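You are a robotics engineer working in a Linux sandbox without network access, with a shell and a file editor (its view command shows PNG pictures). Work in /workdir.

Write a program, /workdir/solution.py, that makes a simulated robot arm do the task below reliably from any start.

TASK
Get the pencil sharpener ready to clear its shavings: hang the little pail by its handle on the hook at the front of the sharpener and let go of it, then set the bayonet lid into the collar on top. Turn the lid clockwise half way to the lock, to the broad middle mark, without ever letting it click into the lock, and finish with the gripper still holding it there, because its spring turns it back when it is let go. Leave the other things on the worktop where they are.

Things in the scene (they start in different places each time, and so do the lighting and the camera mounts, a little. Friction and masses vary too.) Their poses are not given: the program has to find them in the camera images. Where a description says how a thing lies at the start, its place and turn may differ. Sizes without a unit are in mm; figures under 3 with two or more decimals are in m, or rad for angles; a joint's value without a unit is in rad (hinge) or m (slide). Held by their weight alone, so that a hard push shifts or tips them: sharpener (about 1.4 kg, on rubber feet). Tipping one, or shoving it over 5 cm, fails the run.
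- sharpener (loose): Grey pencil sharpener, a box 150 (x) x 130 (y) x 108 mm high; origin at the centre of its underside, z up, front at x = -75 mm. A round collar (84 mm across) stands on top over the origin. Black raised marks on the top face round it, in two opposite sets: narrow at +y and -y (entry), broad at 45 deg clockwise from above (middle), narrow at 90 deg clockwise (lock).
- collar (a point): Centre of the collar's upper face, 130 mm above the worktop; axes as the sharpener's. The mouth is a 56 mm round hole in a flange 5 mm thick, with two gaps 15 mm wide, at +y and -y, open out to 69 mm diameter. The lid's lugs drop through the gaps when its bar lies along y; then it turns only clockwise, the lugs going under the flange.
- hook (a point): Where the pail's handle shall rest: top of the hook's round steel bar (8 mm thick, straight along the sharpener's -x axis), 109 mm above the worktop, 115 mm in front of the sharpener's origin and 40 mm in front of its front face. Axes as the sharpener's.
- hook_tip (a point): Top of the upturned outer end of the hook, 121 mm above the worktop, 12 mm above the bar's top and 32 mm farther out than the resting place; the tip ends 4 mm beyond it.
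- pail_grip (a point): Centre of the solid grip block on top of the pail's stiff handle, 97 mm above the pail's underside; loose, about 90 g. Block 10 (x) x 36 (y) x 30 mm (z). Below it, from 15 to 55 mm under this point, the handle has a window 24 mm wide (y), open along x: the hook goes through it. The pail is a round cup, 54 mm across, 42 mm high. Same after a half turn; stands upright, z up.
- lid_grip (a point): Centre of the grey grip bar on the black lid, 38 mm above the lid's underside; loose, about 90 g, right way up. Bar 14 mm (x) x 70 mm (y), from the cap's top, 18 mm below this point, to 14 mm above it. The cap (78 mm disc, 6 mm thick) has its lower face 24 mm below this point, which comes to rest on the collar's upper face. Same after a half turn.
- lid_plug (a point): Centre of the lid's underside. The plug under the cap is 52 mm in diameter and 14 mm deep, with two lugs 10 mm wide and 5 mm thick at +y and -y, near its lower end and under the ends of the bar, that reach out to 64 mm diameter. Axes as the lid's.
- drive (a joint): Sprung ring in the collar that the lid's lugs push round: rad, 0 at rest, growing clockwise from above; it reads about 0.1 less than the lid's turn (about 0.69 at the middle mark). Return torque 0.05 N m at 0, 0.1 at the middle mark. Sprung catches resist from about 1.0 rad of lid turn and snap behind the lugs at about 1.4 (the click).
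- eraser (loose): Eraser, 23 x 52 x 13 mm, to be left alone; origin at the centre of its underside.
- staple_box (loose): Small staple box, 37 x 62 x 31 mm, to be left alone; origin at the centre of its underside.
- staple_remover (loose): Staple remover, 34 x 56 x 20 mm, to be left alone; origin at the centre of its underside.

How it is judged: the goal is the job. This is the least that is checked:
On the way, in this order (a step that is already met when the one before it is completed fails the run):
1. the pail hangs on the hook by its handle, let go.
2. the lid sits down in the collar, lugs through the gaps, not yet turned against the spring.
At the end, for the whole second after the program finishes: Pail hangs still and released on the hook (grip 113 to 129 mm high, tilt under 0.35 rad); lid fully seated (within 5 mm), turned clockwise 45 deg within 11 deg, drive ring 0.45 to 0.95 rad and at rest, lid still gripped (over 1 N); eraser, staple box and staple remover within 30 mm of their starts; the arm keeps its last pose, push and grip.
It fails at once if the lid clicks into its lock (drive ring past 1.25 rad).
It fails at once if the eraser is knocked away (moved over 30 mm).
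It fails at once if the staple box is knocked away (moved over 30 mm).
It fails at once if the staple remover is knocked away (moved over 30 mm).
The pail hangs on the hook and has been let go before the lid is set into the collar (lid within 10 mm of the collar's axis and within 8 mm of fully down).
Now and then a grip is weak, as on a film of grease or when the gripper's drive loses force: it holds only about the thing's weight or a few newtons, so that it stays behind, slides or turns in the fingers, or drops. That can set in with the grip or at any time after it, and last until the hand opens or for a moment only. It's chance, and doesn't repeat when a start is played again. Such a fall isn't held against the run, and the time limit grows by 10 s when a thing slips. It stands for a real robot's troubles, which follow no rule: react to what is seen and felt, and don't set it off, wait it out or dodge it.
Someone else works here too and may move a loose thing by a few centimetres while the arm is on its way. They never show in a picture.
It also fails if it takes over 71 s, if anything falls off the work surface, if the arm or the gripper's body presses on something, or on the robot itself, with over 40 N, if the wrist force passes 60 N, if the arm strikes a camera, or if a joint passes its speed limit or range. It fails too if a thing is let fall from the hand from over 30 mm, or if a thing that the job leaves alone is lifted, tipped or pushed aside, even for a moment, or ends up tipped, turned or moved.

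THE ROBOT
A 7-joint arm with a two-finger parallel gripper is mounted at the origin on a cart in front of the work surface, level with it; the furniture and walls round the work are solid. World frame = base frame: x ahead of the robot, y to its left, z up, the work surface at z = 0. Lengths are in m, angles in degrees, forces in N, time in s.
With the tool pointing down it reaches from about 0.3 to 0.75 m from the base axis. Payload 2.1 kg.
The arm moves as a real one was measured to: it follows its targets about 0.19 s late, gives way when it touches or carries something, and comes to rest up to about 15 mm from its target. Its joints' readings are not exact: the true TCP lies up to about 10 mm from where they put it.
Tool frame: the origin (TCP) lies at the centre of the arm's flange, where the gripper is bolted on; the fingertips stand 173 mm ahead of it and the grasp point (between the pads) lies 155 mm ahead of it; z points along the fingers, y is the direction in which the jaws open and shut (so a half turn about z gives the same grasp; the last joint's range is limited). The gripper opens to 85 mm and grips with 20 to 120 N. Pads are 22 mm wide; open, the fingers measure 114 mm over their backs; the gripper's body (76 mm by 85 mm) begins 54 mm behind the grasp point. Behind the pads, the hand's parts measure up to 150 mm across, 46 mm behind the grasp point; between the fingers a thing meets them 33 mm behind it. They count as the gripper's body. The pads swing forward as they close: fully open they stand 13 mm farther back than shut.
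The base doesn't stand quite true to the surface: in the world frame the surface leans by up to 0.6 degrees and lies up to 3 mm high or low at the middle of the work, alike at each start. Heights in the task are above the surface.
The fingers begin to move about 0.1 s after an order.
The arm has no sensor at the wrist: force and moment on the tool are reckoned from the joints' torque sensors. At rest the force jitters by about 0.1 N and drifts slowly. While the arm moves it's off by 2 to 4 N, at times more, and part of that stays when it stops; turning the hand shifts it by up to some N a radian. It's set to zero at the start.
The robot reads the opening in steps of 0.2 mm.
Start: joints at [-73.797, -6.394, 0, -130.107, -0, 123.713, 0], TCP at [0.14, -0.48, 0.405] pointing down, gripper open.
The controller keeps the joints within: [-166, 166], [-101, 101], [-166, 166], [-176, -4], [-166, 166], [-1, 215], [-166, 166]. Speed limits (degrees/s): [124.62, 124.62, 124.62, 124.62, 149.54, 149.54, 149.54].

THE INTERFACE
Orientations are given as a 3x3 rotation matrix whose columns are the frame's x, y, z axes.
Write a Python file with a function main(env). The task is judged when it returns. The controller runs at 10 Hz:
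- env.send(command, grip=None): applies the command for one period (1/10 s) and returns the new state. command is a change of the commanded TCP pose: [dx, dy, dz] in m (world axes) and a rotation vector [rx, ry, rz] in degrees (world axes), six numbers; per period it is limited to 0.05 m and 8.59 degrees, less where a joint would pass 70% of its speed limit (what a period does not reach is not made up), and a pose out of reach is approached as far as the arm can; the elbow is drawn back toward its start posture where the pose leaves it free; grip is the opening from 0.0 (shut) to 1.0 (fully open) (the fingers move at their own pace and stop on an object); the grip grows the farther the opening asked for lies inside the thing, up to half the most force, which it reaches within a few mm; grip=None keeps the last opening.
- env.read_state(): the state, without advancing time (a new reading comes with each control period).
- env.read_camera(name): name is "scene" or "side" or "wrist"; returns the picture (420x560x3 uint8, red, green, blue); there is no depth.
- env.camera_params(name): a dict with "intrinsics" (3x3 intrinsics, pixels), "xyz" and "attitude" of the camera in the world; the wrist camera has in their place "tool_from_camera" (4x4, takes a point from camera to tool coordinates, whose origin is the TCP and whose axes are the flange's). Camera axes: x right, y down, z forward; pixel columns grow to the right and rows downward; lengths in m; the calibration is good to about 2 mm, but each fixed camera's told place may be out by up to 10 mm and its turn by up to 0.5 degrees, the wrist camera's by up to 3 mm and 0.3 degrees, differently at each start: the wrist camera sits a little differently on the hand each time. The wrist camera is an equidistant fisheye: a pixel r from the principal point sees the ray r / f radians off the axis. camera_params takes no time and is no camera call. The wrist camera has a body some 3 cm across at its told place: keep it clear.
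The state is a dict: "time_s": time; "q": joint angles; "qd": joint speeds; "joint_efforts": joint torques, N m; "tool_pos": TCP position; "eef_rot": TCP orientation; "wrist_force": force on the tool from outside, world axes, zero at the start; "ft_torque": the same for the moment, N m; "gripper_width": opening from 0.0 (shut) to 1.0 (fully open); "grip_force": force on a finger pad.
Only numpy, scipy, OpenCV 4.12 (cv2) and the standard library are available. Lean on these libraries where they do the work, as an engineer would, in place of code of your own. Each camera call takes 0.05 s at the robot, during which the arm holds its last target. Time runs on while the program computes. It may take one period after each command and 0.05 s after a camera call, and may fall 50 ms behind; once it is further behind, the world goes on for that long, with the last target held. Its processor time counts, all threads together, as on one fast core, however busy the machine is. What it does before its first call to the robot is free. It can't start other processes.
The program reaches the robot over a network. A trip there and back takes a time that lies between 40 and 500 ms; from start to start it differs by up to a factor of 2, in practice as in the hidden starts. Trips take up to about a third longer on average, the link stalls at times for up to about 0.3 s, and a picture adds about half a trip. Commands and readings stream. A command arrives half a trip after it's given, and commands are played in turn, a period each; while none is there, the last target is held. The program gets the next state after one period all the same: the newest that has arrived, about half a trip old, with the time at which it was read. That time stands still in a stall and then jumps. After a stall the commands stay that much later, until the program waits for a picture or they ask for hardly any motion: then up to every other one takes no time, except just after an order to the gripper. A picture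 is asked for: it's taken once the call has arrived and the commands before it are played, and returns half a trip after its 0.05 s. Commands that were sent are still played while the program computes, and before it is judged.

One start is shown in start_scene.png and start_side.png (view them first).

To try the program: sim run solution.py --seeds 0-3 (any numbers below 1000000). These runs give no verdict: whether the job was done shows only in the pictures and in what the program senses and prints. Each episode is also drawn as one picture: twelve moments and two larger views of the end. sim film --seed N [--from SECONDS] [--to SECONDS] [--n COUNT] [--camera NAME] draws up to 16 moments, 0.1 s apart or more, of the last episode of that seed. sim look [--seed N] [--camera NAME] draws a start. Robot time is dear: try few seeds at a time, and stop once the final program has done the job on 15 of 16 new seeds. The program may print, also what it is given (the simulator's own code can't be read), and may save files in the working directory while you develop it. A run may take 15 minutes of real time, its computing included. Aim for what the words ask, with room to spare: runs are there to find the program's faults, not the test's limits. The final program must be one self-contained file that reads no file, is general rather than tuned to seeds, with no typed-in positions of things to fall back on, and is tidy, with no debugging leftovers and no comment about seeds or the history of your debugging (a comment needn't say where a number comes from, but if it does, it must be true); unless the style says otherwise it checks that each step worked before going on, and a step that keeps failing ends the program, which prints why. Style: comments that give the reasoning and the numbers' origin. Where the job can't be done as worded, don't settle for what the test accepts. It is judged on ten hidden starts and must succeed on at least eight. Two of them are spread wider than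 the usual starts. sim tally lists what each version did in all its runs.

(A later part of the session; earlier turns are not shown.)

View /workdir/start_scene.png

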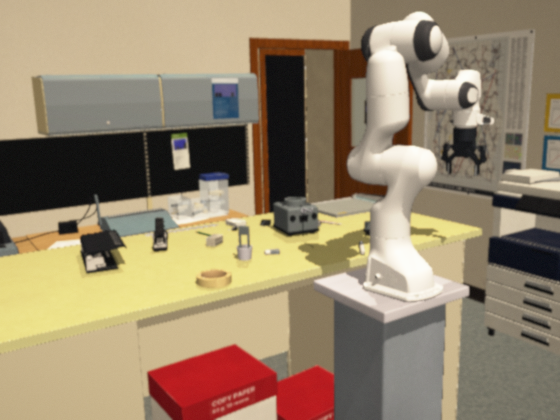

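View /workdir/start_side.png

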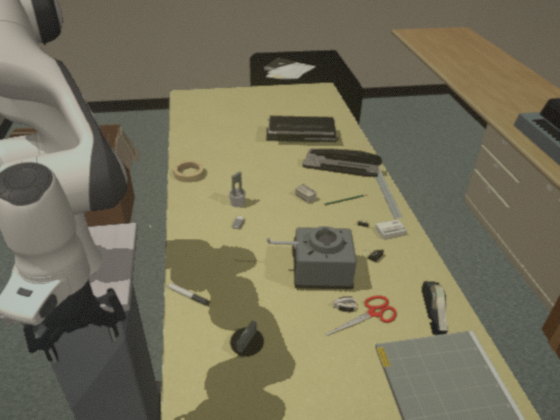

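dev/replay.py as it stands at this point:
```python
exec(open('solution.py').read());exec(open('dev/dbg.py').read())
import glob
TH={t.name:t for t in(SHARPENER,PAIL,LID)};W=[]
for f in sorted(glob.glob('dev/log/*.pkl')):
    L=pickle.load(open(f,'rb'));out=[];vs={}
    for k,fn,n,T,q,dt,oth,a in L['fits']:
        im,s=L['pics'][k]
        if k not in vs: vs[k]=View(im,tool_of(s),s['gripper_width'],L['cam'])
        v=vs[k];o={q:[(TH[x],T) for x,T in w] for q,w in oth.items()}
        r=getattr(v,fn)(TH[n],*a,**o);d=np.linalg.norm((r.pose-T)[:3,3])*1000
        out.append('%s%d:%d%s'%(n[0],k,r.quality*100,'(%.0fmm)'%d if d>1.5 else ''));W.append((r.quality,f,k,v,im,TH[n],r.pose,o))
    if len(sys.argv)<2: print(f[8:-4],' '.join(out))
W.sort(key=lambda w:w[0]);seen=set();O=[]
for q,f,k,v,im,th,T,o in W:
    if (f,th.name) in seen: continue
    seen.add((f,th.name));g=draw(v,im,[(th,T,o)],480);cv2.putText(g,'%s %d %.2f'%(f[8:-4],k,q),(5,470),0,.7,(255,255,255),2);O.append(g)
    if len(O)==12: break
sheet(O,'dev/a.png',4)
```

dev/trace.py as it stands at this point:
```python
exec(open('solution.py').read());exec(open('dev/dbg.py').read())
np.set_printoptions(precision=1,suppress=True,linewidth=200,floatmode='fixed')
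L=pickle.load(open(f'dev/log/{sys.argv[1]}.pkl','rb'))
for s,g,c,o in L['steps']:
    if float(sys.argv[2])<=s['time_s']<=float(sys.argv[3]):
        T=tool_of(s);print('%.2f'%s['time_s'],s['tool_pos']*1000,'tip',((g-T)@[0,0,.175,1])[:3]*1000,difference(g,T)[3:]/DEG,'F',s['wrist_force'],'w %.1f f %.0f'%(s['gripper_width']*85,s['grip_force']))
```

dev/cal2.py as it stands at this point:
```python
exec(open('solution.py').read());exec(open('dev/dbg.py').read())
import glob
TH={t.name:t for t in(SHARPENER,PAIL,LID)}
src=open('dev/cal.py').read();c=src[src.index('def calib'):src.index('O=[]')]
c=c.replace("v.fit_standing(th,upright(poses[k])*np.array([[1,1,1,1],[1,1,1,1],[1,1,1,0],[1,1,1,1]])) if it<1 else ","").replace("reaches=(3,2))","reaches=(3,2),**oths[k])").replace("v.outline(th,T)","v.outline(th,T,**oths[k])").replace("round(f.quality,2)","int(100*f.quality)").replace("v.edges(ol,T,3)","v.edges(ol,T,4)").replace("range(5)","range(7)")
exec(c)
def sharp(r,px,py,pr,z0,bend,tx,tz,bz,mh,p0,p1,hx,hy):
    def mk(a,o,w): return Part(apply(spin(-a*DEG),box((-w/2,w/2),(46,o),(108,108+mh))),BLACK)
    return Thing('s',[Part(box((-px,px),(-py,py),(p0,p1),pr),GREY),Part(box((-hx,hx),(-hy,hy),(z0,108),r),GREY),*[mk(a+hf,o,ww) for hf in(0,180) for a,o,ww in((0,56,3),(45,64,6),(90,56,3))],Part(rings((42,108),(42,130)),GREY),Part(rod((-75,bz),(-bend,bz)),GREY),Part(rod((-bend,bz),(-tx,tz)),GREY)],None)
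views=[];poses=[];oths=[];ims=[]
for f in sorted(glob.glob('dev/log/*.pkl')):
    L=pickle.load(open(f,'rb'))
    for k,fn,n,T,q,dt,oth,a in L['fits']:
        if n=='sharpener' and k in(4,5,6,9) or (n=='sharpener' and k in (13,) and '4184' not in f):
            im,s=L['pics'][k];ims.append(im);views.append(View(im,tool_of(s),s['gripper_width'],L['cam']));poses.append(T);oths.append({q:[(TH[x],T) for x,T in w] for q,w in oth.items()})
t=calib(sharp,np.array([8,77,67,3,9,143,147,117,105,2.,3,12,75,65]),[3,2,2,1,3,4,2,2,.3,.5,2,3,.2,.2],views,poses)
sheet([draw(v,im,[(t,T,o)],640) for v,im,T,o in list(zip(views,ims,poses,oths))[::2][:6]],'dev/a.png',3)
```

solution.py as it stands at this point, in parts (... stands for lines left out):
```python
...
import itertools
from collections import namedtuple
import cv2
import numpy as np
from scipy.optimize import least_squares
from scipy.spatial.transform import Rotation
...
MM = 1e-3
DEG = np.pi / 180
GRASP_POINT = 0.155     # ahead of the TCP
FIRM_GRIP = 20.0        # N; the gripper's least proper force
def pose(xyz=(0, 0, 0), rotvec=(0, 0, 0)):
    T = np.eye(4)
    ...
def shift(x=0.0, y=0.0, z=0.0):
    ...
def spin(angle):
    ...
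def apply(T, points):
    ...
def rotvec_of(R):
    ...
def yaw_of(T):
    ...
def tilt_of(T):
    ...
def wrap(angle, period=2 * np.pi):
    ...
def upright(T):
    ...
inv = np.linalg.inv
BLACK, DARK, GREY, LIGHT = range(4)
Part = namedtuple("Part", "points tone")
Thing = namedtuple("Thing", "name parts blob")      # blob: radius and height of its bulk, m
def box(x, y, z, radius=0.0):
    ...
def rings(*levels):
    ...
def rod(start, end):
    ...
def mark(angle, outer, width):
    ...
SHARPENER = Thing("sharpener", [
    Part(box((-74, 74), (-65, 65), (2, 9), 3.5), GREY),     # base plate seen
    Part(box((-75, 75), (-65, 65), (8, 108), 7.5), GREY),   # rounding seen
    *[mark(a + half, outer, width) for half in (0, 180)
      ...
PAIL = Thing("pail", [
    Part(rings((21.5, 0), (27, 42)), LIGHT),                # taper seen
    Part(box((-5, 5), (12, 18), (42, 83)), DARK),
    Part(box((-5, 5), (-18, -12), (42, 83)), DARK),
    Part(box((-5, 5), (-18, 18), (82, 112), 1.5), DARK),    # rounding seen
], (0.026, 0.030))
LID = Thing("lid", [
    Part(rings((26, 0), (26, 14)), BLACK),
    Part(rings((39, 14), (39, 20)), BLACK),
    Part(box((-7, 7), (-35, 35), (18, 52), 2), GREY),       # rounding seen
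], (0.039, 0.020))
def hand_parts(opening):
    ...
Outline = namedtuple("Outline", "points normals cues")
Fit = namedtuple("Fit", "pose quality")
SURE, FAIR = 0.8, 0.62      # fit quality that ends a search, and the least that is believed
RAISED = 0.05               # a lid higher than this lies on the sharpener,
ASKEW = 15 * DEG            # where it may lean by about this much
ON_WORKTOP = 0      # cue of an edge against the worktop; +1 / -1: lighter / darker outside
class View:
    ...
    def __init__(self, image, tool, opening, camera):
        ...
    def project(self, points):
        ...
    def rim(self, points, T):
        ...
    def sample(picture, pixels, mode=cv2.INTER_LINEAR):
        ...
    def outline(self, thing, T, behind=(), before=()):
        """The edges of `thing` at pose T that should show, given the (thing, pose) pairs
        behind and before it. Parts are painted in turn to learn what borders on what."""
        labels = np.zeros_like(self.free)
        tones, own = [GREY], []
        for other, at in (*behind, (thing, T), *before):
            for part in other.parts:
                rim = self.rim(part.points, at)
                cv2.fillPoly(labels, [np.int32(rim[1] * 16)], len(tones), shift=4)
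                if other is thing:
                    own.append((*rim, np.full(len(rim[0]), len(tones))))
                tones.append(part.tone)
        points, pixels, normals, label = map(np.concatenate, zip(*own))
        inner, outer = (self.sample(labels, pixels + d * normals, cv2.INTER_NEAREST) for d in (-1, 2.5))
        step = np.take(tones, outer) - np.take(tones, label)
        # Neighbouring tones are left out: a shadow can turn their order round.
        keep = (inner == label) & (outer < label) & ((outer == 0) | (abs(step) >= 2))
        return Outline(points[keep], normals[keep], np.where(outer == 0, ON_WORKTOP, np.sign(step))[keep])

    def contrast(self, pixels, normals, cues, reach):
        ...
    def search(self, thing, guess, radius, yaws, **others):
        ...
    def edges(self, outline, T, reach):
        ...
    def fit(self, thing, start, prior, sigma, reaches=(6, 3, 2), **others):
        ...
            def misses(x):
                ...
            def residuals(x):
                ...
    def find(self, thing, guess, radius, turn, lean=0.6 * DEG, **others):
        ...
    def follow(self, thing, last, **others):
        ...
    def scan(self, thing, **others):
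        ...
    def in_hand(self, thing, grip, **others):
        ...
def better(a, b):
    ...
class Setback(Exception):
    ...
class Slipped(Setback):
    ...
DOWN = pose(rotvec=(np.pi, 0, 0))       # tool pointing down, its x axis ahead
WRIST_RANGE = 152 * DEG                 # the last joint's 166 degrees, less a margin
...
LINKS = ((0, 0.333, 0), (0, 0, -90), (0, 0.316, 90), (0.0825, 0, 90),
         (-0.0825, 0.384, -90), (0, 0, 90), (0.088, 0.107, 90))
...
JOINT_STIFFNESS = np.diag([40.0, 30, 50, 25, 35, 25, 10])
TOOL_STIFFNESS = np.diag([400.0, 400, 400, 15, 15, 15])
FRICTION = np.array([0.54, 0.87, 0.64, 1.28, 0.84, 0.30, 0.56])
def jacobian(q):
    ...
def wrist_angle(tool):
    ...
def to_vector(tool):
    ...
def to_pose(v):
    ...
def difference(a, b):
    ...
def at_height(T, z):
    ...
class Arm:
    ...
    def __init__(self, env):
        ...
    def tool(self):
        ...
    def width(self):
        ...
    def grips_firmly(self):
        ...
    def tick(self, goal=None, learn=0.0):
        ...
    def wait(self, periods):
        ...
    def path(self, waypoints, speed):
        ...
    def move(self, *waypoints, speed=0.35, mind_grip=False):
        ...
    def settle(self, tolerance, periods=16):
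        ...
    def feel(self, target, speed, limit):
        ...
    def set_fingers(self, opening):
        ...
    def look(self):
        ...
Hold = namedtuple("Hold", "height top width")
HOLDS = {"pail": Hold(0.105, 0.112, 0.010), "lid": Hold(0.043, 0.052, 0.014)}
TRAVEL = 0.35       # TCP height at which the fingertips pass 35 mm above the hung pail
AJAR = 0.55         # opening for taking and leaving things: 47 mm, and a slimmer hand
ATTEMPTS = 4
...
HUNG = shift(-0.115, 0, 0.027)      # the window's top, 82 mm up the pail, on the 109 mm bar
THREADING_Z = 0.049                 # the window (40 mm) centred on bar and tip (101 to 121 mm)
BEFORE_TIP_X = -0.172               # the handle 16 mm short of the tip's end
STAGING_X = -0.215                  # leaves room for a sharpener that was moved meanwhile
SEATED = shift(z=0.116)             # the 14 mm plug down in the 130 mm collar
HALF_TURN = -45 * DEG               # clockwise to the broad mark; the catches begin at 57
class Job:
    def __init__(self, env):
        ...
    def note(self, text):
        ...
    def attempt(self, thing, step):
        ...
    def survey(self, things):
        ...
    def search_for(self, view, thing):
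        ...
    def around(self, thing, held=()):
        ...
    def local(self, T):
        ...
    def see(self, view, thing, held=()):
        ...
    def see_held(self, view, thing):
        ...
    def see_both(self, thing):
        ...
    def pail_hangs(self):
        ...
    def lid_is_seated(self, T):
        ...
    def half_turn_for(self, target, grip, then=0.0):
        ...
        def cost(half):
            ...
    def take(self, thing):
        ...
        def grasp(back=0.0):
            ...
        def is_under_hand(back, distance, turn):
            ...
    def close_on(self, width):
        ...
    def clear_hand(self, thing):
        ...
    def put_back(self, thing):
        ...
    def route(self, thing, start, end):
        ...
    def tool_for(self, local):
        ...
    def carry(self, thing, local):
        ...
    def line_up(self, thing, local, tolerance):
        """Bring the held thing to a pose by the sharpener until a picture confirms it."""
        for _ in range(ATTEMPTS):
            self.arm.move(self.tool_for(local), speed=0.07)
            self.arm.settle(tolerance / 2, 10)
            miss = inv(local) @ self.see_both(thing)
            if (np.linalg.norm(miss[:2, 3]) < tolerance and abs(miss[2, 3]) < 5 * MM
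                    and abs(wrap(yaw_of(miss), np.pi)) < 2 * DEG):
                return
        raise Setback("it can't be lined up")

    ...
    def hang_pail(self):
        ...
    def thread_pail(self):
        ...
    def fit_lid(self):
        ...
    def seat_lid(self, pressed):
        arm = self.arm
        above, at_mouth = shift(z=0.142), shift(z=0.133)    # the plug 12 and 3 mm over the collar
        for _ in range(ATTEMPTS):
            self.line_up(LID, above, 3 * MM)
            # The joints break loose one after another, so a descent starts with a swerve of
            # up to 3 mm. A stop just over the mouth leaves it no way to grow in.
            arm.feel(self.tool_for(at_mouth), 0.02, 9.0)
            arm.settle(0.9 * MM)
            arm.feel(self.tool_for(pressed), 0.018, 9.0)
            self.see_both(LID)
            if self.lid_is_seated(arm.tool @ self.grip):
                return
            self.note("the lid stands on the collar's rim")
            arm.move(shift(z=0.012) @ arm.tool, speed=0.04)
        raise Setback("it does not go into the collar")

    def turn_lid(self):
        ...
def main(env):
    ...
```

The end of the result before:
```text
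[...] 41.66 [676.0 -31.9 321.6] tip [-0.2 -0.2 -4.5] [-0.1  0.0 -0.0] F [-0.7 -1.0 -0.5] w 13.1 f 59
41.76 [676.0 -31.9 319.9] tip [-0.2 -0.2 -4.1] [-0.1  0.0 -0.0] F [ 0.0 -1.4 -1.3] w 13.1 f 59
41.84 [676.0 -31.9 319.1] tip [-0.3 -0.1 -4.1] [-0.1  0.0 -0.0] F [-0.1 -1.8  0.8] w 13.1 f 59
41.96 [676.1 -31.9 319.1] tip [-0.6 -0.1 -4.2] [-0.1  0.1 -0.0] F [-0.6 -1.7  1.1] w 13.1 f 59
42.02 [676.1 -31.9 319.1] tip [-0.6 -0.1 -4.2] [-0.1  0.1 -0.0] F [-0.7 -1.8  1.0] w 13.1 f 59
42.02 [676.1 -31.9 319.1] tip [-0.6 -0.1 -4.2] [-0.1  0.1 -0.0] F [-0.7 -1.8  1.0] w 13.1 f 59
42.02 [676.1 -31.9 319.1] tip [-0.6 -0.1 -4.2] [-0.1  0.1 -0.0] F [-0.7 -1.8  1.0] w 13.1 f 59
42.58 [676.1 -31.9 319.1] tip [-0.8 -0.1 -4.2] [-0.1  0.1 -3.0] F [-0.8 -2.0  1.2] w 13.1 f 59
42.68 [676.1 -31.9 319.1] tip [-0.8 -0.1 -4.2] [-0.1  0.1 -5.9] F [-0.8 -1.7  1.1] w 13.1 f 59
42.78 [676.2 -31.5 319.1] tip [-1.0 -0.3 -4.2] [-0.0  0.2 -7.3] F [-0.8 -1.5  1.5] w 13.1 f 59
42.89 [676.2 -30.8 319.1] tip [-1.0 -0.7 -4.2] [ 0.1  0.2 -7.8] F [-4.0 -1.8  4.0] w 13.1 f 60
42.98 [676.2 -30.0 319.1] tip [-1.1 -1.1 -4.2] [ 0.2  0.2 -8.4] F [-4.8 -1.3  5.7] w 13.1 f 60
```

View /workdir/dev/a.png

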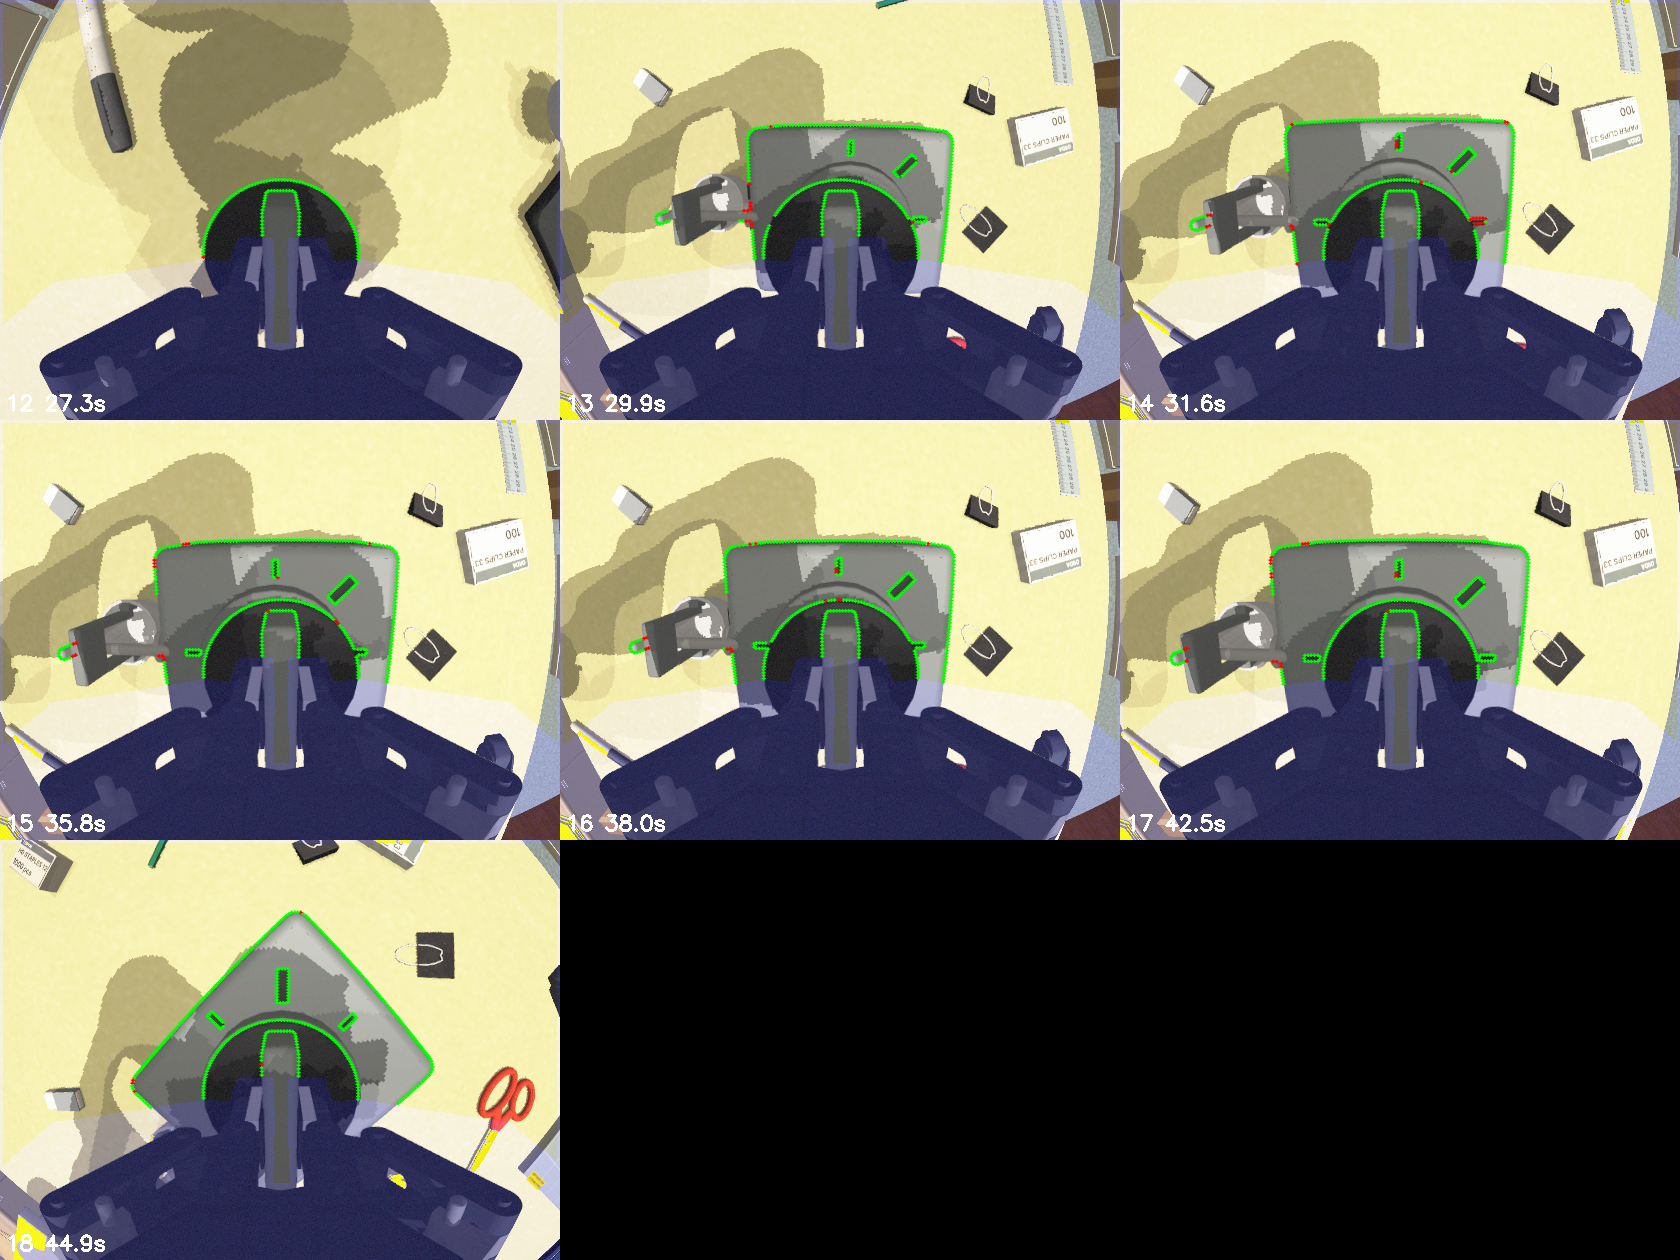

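```bash
cd /workdir; cat > dev/t3.py <<'E'
exec(open('solution.py').read());exec(open('dev/dbg.py').read())
import glob
TH={t.name:t for t in(SHARPENER,PAIL,LID)};O=[]
rng=np.random.default_rng(0)
for f in sorted(glob.glob('dev/log/*.pkl')):
  L=pickle.load(open(f,'rb'))
  for k,fn,n,T,q,dt,oth,a in L['fits']:
    if n=='sharpener' and len(oth.get('before',[]))==2 and k in (14,) :
        im,s=L['pics'][k];v=View(im,tool_of(s),s['gripper_width'],L['cam']);o={q:[(TH[x],T) for x,T in w] for q,w in oth.items()}
        print(f,k,round(q,2))
        for re in [(6,3,2),(6,4,3,2,2),(8,6,4,3,2,2)]:
            R=[]
            for i in range(6):
                S=upright(T)@pose(rng.normal(0,.0015,3),(0,0,rng.normal(0,.005)))
                r=v.fit(SHARPENER,S,S,np.array([.05,.05,.005,.01,.01,1]),reaches=re,**o);R.append(np.r_[((inv(T)@r.pose)@[0,0,.13,1])[:3]*1000-[0,0,130],r.quality])
            print('  ',re,np.mean(R,0).round(2),np.std(R,0).round(2))
        if '12638' in f: O+=[draw(v,im,[(SHARPENER,T,o)],900),draw(v,im,[(SHARPENER,r.pose,o)],900)]
sheet(O,'dev/a.png',2)
E
python3 dev/t3.py
```

View /workdir/dev/a.png

```text
dev/log/12638.pkl 14 0.89
   (6, 3, 2) [ 0.   -0.11 -0.06  0.9 ] [0.13 0.28 0.09 0.03]
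   (6, 4, 3, 2, 2) [ 0.07  0.02 -0.05  0.87] [0.01 0.   0.03 0.  ]
   (8, 6, 4, 3, 2, 2) [-0.04 -0.23 -0.11  0.9 ] [0.17 0.35 0.07 0.03]
dev/log/14217.pkl 14 0.89
   (6, 3, 2) [ 0.39 -1.55  0.05  0.67] [0.02 0.02 0.05 0.01]
   (6, 4, 3, 2, 2) [ 0.51 -1.59 -0.1   0.67] [0.02 0.   0.03 0.01]
   (8, 6, 4, 3, 2, 2) [ 0.51 -1.59 -0.11  0.67] [0.01 0.   0.03 0.01]
dev/log/41527.pkl 14 0.95
   (6, 3, 2) [ 0.03 -0.11 -0.3   0.91] [0.01 0.01 0.02 0.  ]
   (6, 4, 3, 2, 2) [ 0.03 -0.11 -0.27  0.91] [0.01 0.01 0.03 0.  ]
   (8, 6, 4, 3, 2, 2) [ 0.03 -0.11 -0.27  0.91] [0.01 0.   0.01 0.  ]
dev/log/67636.pkl 14 0.95
   (6, 3, 2) [ 0.16 -0.91  0.29  0.88] [0.06 0.4  0.15 0.03]
   (6, 4, 3, 2, 2) [ 0.18 -1.08  0.39  0.86] [0.   0.   0.04 0.  ]
   (8, 6, 4, 3, 2, 2) [ 0.19 -1.08  0.38  0.86] [0.01 0.01 0.06 0.  ]
dev/log/76578.pkl 14 0.92
   (6, 3, 2) [0.04 0.02 0.   0.91] [0.01 0.01 0.02 0.  ]
   (6, 4, 3, 2, 2) [0.04 0.03 0.02 0.9 ] [0.02 0.   0.02 0.  ]
   (8, 6, 4, 3, 2, 2) [0.03 0.03 0.04 0.9 ] [0.01 0.01 0.03 0.  ]
dev/log/84086.pkl 14 0.84
   (6, 3, 2) [ 0.06  0.13 -0.07  0.82] [0.08 0.21 0.13 0.05]
   (6, 4, 3, 2, 2) [0.03 0.04 0.02 0.85] [0.   0.01 0.03 0.  ]
   (8, 6, 4, 3, 2, 2) [0.03 0.04 0.04 0.84] [0.   0.01 0.04 0.  ]
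dev/log/98178.pkl 14 0.96
   (6, 3, 2) [ 0.1  -0.08 -0.29  0.96] [0.01 0.01 0.01 0.  ]
   (6, 4, 3, 2, 2) [ 0.12 -0.09 -0.32  0.96] [0.01 0.01 0.05 0.  ]
   (8, 6, 4, 3, 2, 2) [ 0.11 -0.09 -0.29  0.96] [0.01 0.01 0.03 0.  ]
```

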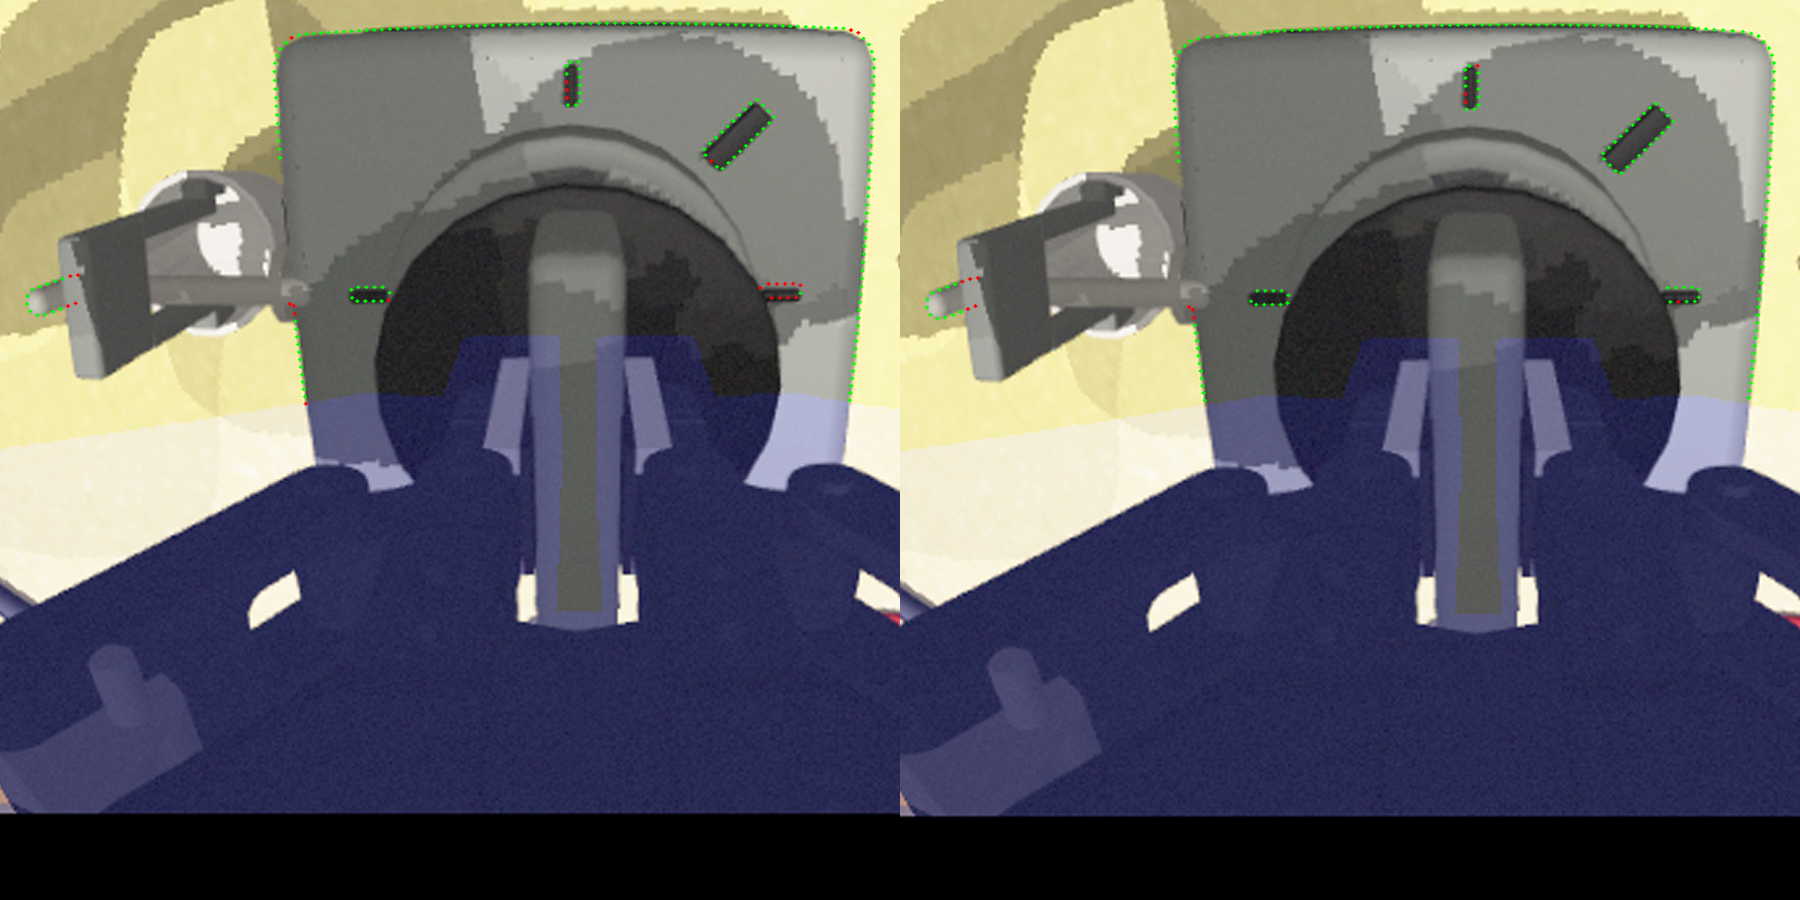

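```bash
cd /workdir; python3 - <<'E'
s=open('solution.py').read()
def rep(a,b):
    global s
    assert s.count(a)==1,a
    s=s.replace(a,b)
a=s.index("                rim = self.rim(part.points, at)"); b=s.index("        return Outline(")
s=s[:a]+'''                points, pixels, normals = self.rim(part.points, at)
                if other is thing:
                    under = self.sample(labels, pixels - 4 * normals, cv2.INTER_NEAREST)
                    own.append((points, pixels, normals, under, np.full(len(points), len(tones))))
                cv2.fillPoly(labels, [np.int32(pixels * 16)], len(tones), shift=4)
                tones.append(part.tone)
        points, pixels, normals, under, label = map(np.concatenate, zip(*own))
        deep, inner, outer = (self.sample(labels, pixels + d * normals, cv2.INTER_NEAREST)
                              for d in (-3, -1, 2.5))
        step = np.take(tones, outer) - np.take(tones, label)
        # Neighbouring tones are left out: a shadow can turn their order round.
        keep = (inner == label) & (outer < label) & ((outer == 0) | (abs(step) >= 2))
        if thing is SHARPENER:
            # Where a side is seen edge on, the top's edge and the base plate's can't be told apart.
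            keep &= (outer > 0) | ((under == 0) & (deep == label))
'''+s[b:]
rep('''            self.line_up(LID, above, 3 * MM)
''','''            self.line_up(LID, above, 4 * MM)
''')
rep('''            arm.feel(self.tool_for(at_mouth), 0.02, 9.0)
            arm.settle(0.9 * MM)
''','''            arm.feel(self.tool_for(at_mouth), 0.02, 9.0)
            self.line_up(LID, at_mouth, 1.2 * MM)
''')
rep("self.arm.settle(tolerance / 2, 10)","self.arm.settle(max(tolerance / 2, 0.9 * MM), 12 if tolerance < 2 * MM else 8)")
open('solution.py','w').write(s)
E
python3 dev/t3.py; python3 dev/replay.py
```

View /workdir/dev/a.png

```text
dev/log/12638.pkl 14 0.89
   (6, 3, 2) [-0.23 -0.48 -0.06  0.94] [0.01 0.   0.02 0.  ]
   (6, 4, 3, 2, 2) [-0.23 -0.48 -0.05  0.93] [0.01 0.   0.03 0.  ]
   (8, 6, 4, 3, 2, 2) [-0.23 -0.48 -0.05  0.94] [0.01 0.   0.03 0.  ]
dev/log/14217.pkl 14 0.89
   (6, 3, 2) [-0.03 -0.4   0.4   0.94] [0.01 0.01 0.02 0.01]
   (6, 4, 3, 2, 2) [-0.04 -0.41  0.4   0.93] [0.   0.   0.02 0.  ]
   (8, 6, 4, 3, 2, 2) [-0.04 -0.4   0.39  0.93] [0.01 0.01 0.02 0.  ]
dev/log/41527.pkl 14 0.95
   (6, 3, 2) [ 0.07  0.23 -0.08  0.94] [0.01 0.01 0.02 0.  ]
   (6, 4, 3, 2, 2) [ 0.07  0.24 -0.07  0.94] [0.01 0.01 0.03 0.01]
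   (8, 6, 4, 3, 2, 2) [ 0.07  0.24 -0.07  0.95] [0.   0.01 0.02 0.  ]
dev/log/67636.pkl 14 0.95
   (6, 3, 2) [-0.   -0.31  0.27  0.96] [0.   0.03 0.03 0.  ]
   (6, 4, 3, 2, 2) [ 0.   -0.32  0.28  0.95] [0.   0.   0.01 0.  ]
   (8, 6, 4, 3, 2, 2) [ 0.   -0.32  0.27  0.95] [0.   0.01 0.03 0.  ]
dev/log/76578.pkl 14 0.92
   (6, 3, 2) [0.04 0.32 0.24 0.91] [0.01 0.01 0.01 0.  ]
   (6, 4, 3, 2, 2) [0.04 0.32 0.24 0.91] [0.01 0.01 0.01 0.  ]
   (8, 6, 4, 3, 2, 2) [0.04 0.33 0.25 0.91] [0.01 0.01 0.02 0.  ]
dev/log/84086.pkl 14 0.84
   (6, 3, 2) [0.1  0.32 0.11 0.86] [0.01 0.01 0.02 0.01]
   (6, 4, 3, 2, 2) [0.11 0.34 0.09 0.86] [0.02 0.01 0.02 0.  ]
   (8, 6, 4, 3, 2, 2) [0.1  0.35 0.1  0.86] [0.01 0.02 0.02 0.01]
dev/log/98178.pkl 14 0.96
   (6, 3, 2) [ 0.14  0.09 -0.19  0.95] [0.01 0.01 0.02 0.  ]
   (6, 4, 3, 2, 2) [ 0.16  0.08 -0.24  0.94] [0.01 0.01 0.04 0.01]
   (8, 6, 4, 3, 2, 2) [ 0.15  0.08 -0.22  0.94] [0.01 0.01 0.02 0.01]
12638 s0:95(2mm) p0:91 l0:71 p1:98 p2:100 p3:98 p4:97 s4:89 p5:95 s5:97(2mm) p6:97 s6:96(2mm) p7:100 s7:85(4mm) p8:98 s8:85(3mm) s9:84(3mm) p9:96 l10:100 l11:98 l12:99 l13:100 s13:92(2mm) l14:99 s14:93 l15:99 s15:94(2mm) l16:97 s16:94(2mm) l17:100 s17:93(2mm) l18:100 s18:97
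14217 s0:97 p0:95 l0:89 p1:93 p2:98 p3:96 p4:97 s4:90(2mm) p5:97 s5:93(2mm) p6:95 s6:93(4mm) p7:96 s7:87(3mm) s8:94(4mm) p8:99 l9:85 l10:98 l11:100 l12:93 s12:95(2mm) l13:85 s13:96(3mm) l14:85 s14:94(2mm) l15:98 s15:90
41527 s0:97 p0:96 l0:97 p1:96 p2:97 p3:93 p4:97 s4:87(2mm) p5:96 s5:95(2mm) p6:94 s6:86(2mm) p7:96 s7:83(2mm) s8:89(2mm) p8:88 l9:97 l10:97 l11:98 l12:96 s12:94(2mm) l13:96 s13:94(2mm) l14:97 s14:94(2mm) l15:99 s15:88
4184 s0:98 p0:95 l0:94 p1:95 p2:93 p3:94 p4:94 s4:88(2mm) p5:93 s5:94(2mm) p6:93 s6:87(3mm) p7:93 s7:86(2mm) s8:69(3mm) p8:89 l9:99 l10:99 l11:100 l12:99 s12:69(2mm) l13:98 s13:71(2mm) l14:96 s14:70(2mm) l15:99 s15:70(2mm) l16:99 s16:95
67636 s0:92(4mm) p0:91 l0:81 p1:95 p2:91 p3:95 p4:90 s4:84(2mm) p5:94 s5:94(2mm) p6:90 s6:91(3mm) p7:89 s7:83(3mm) s8:81(3mm) p8:99 l9:97 l10:98 l11:100 l12:99 s12:92(2mm) l13:98 s13:95(2mm) l14:100 s14:95(2mm) l15:100 s15:93(2mm) l16:100 s16:91
67794 s0:92(2mm) p0:94 l0:89 p1:93 p2:95 p3:93 p4:96 p5:97 p6:96 p7:97 s7:92(2mm) p8:98 s8:91(2mm) p9:100 s9:83(4mm) p10:97 s10:85(3mm) s11:87(4mm) p11:95 l12:93 l13:90 l14:86 l15:95 s15:95 l16:94 s16:94(2mm) l17:97 s17:93(2mm) l18:97 s18:94
76578 s0:97 p0:96 l0:93 p1:94 p2:99 p3:97 p4:97 s4:93 p5:100 s5:93(2mm) p6:97 s6:94(4mm) p7:97 s7:84(2mm) s8:92(3mm) p8:95 l9:85 l10:91 l11:93 l12:82 s12:95 l13:93 s13:94(2mm) l14:92 s14:90(2mm) l15:87 s15:94
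79360 s0:98 p0:95 l0:91 p1:98 p2:100 p3:98 p4:97 s4:83 p5:95 p6:99 p7:96 p8:95 s8:86 p9:98 p10:99 p11:97 p12:96 s12:86 p13:98 p14:99 p15:97 p16:97 s16:85
84086 s0:94(2mm) p0:90 l0:79 p1:98 p2:96 p3:97 p4:92 s4:80(2mm) p5:97 s5:86(2mm) p6:98 s6:92(4mm) p7:97 s7:84(3mm) s8:91(4mm) p8:94 l9:86 l10:91 l11:88 l12:84 s12:93 l13:86 s13:89(2mm) l14:85 s14:85(2mm) l15:95 s15:97
98178 s0:97 p0:92 l0:90 p1:86 p2:99 p3:97 p4:93 p5:93 s5:89 p6:93 s6:91 p7:96 s7:97(2mm) p8:95 s8:94 s9:86(3mm) p9:99 l10:100 l11:99 l12:99 l13:92 s13:93 l14:89 s14:95 l15:95 s15:93 l16:100 s16:98
```

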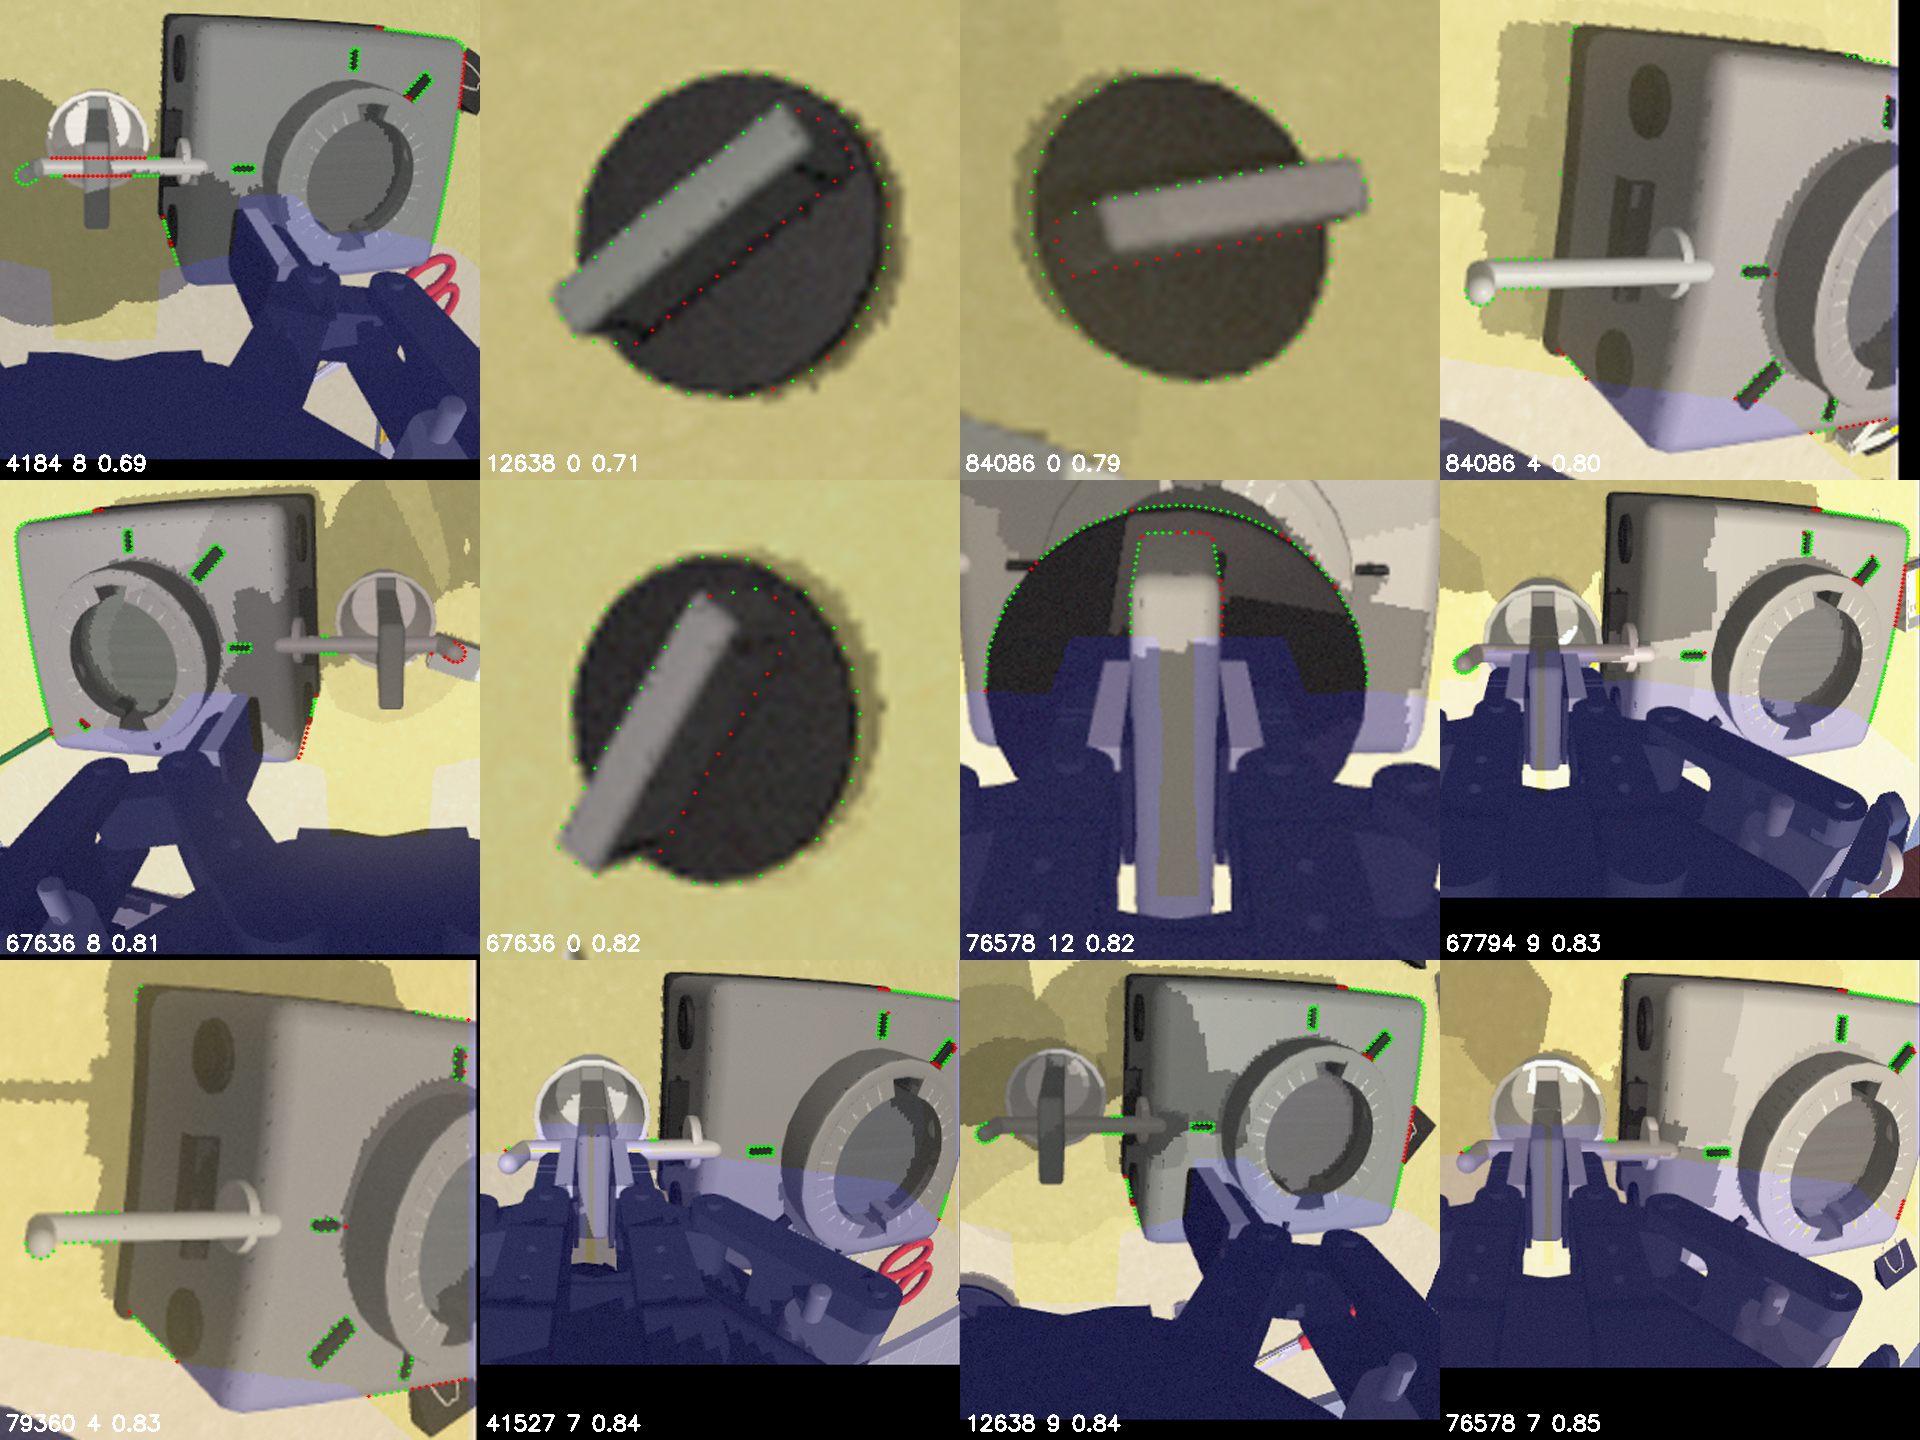

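```bash
cd /workdir; python3 - <<'E'
s=open('solution.py').read()
a=s.index("                points, pixels, normals = self.rim(part.points, at)"); b=s.index("        return Outline(")
s=s[:a]+'''                points, pixels, normals = self.rim(part.points, at)
                cv2.fillPoly(labels, [np.int32(pixels * 16)], len(tones), shift=4)
                if other is thing:
                    own.append((points, pixels, normals, np.full(len(points), len(tones))))
                tones.append(part.tone)
        points, pixels, normals, label = map(np.concatenate, zip(*own))
        inner, outer = (self.sample(labels, pixels + d * normals, cv2.INTER_NEAREST) for d in (-1, 2.5))
        step = np.take(tones, outer) - np.take(tones, label)
        # Neighbouring tones are left out: a shadow can turn their order round.
        keep = (inner == label) & (outer < label) & ((outer == 0) | (abs(step) >= 2))
        if thing is SHARPENER:
            # Where a wall is seen edge on, its upper and lower edges can't be told apart.
            on_wall = abs(abs(points[:, :2]) - (0.075, 0.065)) < 0.004
            edge_on = abs(points - apply(inv(T), self.camera[:3, 3]))[:, :2] < 0.018
            keep &= (outer > 0) | ~(on_wall & edge_on).any(1)
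'''+s[b:]
open('solution.py','w').write(s)
E
python3 dev/t3.py | grep -A1 log; python3 dev/replay.py
cat > dev/fp.py <<'E'
exec(open('solution.py').read());exec(open('dev/dbg.py').read())
import glob
for f in sorted(glob.glob('dev/log/*.pkl')):
    L=pickle.load(open(f,'rb'));im,s=L['pics'][0];v=View(im,tool_of(s),s['gripper_width'],L['cam']);out=[]
    for k,fn,n,T,q,dt,oth,a in L['fits'][:3]:
        th={t.name:t for t in(SHARPENER,PAIL,LID)}[n];im2=im.copy()
        m=np.zeros(im.shape[:2],'u1')
        for p in th.parts: cv2.fillPoly(m,[np.int32(v.rim(p.points,T)[1])],1)
        im2[cv2.dilate(m,np.ones((7,7)))>0]=np.median(im[:250].reshape(-1,3),0)
        t=time.process_time();r=View(im2,tool_of(s),s['gripper_width'],L['cam']).scan(th);out.append('%s true %.2f false %.2f at %s %.1fs'%(n,q,r.quality,r.pose[:2,3].round(2),time.process_time()-t))
    print(' | '.join(out))
E
python3 dev/fp.py
```

```text
dev/log/12638.pkl 14 0.89
   (6, 3, 2) [-0.25 -0.53 -0.07  0.92] [0.01 0.01 0.03 0.01]
--
dev/log/14217.pkl 14 0.89
   (6, 3, 2) [-0.02 -0.19  0.28  0.91] [0.01 0.01 0.02 0.01]
--
dev/log/41527.pkl 14 0.95
   (6, 3, 2) [ 0.04  0.18 -0.12  0.94] [0.   0.01 0.01 0.  ]
--
dev/log/67636.pkl 14 0.95
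   (6, 3, 2) [ 0.   -0.21  0.21  0.93] [0.   0.01 0.02 0.  ]
--
dev/log/76578.pkl 14 0.92
   (6, 3, 2) [-0.    0.31  0.24  0.91] [0.01 0.01 0.01 0.  ]
--
dev/log/84086.pkl 14 0.84
   (6, 3, 2) [0.06 0.27 0.06 0.83] [0.   0.01 0.02 0.01]
--
dev/log/98178.pkl 14 0.96
   (6, 3, 2) [ 0.13  0.1  -0.19  0.95] [0.01 0.01 0.01 0.  ]
12638 s0:93 p0:91 l0:71 p1:98 p2:100 p3:98 p4:97 s4:88(2mm) p5:95 s5:92 p6:97 s6:96(2mm) p7:100 s7:77 p8:98 s8:82 s9:79 p9:96 l10:100 l11:98 l12:99 l13:100 s13:91 l14:99 s14:93 l15:99 s15:93(2mm) l16:97 s16:93(2mm) l17:100 s17:94(2mm) l18:100 s18:94
14217 s0:94 p0:95 l0:89 p1:93 p2:98 p3:96 p4:97 s4:91(3mm) p5:97 s5:94(2mm) p6:95 s6:85 p7:96 s7:78 s8:86 p8:99 l9:85 l10:98 l11:100 l12:93 s12:96(3mm) l13:85 s13:92(3mm) l14:85 s14:91(3mm) l15:98 s15:89
41527 s0:96 p0:96 l0:97 p1:96 p2:97 p3:93 p4:97 s4:86(3mm) p5:96 s5:93 p6:94 s6:75(2mm) p7:96 s7:79(2mm) s8:87(2mm) p8:88 l9:97 l10:97 l11:98 l12:96 s12:94(2mm) l13:96 s13:95(2mm) l14:97 s14:94(3mm) l15:99 s15:84
4184 s0:98 p0:95 l0:94 p1:95 p2:93 p3:94 p4:94 s4:91(3mm) p5:93 s5:93(2mm) p6:93 s6:78(2mm) p7:93 s7:84(2mm) s8:65 p8:89 l9:99 l10:99 l11:100 l12:99 s12:66(2mm) l13:98 s13:67(2mm) l14:96 s14:67(2mm) l15:99 s15:66(2mm) l16:99 s16:94
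67636 s0:92 p0:91 l0:81 p1:95 p2:91 p3:95 p4:90 s4:87(2mm) p5:94 s5:91(2mm) p6:90 s6:84 p7:89 s7:79 s8:80 p8:99 l9:97 l10:98 l11:100 l12:99 s12:92(2mm) l13:98 s13:92(2mm) l14:100 s14:93(2mm) l15:100 s15:92(2mm) l16:100 s16:90
67794 s0:91 p0:94 l0:89 p1:93 p2:95 p3:93 p4:96 p5:97 p6:96 p7:97 s7:88(3mm) p8:98 s8:93(2mm) p9:100 s9:76 p10:97 s10:84 s11:83 p11:95 l12:93 l13:90 l14:86 l15:95 s15:94 l16:94 s16:95(3mm) l17:97 s17:91(3mm) l18:97 s18:93
76578 s0:98 p0:96 l0:93 p1:94 p2:99 p3:97 p4:97 s4:91(2mm) p5:100 s5:93(2mm) p6:97 s6:83 p7:97 s7:84 s8:85 p8:95 l9:85 l10:91 l11:93 l12:82 s12:95(2mm) l13:93 s13:91(2mm) l14:92 s14:90(2mm) l15:87 s15:94
79360 s0:97(2mm) p0:95 l0:91 p1:98 p2:100 p3:98 p4:97 s4:85(2mm) p5:95 p6:99 p7:96 p8:95 s8:87 p9:98 p10:99 p11:97 p12:96 s12:86(2mm) p13:98 p14:99 p15:97 p16:97 s16:86(2mm)
84086 s0:94 p0:90 l0:79 p1:98 p2:96 p3:97 p4:92 s4:84(2mm) p5:97 s5:87 p6:98 s6:82 p7:97 s7:84 s8:86 p8:94 l9:86 l10:91 l11:88 l12:84 s12:93(2mm) l13:86 s13:87(2mm) l14:85 s14:82(2mm) l15:95 s15:92
98178 s0:95 p0:92 l0:90 p1:86 p2:99 p3:97 p4:93 p5:93 s5:88 p6:93 s6:93 p7:96 s7:82(2mm) p8:95 s8:79(2mm) s9:79 p9:99 l10:100 l11:99 l12:99 l13:92 s13:92 l14:89 s14:94(2mm) l15:95 s15:93(2mm) l16:100 s16:97
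sharpener true 0.93 false 0.18 at [ 0.7  -0.39] 0.4s | pail true 0.92 false 0.43 at [ 0.45 -0.18] 0.5s | lid true 0.71 false 0.37 at [0.69 0.27] 0.5s
sharpener true 0.94 false 0.19 at [ 0.7  -0.39] 0.2s | pail true 0.95 false 0.38 at [ 0.63 -0.27] 0.5s | lid true 0.90 false 0.34 at [0.71 0.28] 0.5s
sharpener true 0.96 false 0.18 at [ 0.7  -0.39] 0.3s | pail true 0.95 false 0.40 at [ 0.49 -0.18] 0.5s | lid true 0.97 false 0.45 at [0.77 0.24] 0.5s
sharpener true 0.98 false 0.18 at [ 0.7 -0.4] 0.4s | pail true 0.95 false 0.34 at [ 0.5  -0.29] 0.6s | lid true 0.92 false 0.42 at [0.69 0.22] 0.5s
sharpener true 0.90 false 0.18 at [ 0.7  -0.38] 0.4s | pail true 0.92 false 0.34 at [0.75 0.24] 0.6s | lid true 0.82 false 0.41 at [0.76 0.24] 0.5s
sharpener true 0.91 false 0.20 at [ 0.69 -0.39] 0.5s | pail true 0.95 false 0.37 at [0.45 0.18] 0.5s | lid true 0.90 false 0.40 at [0.69 0.28] 0.6s
sharpener true 0.90 false 0.23 at [ 0.73 -0.38] 0.6s | pail true 0.97 false 0.28 at [0.67 0.21] 0.7s | lid true 0.94 false 0.39 at [0.69 0.24] 0.6s
sharpener true 0.87 false 0.19 at [ 0.7  -0.39] 0.3s | pail true 0.80 false 0.34 at [0.65 0.22] 0.8s | lid true 0.82 false 0.40 at [0.67 0.25] 0.8s
sharpener true 0.94 false 0.17 at [ 0.7  -0.38] 0.8s | pail true 0.90 false 0.35 at [0.41 0.2 ] 0.6s | lid true 0.79 false 0.39 at [0.69 0.24] 0.5s
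sharpener true 0.96 false 0.19 at [ 0.7  -0.39] 0.6s | pail true 0.92 false 0.32 at [0.7  0.24] 0.7s | lid true 0.88 false 0.40 at [0.69 0.25] 0.9s
```

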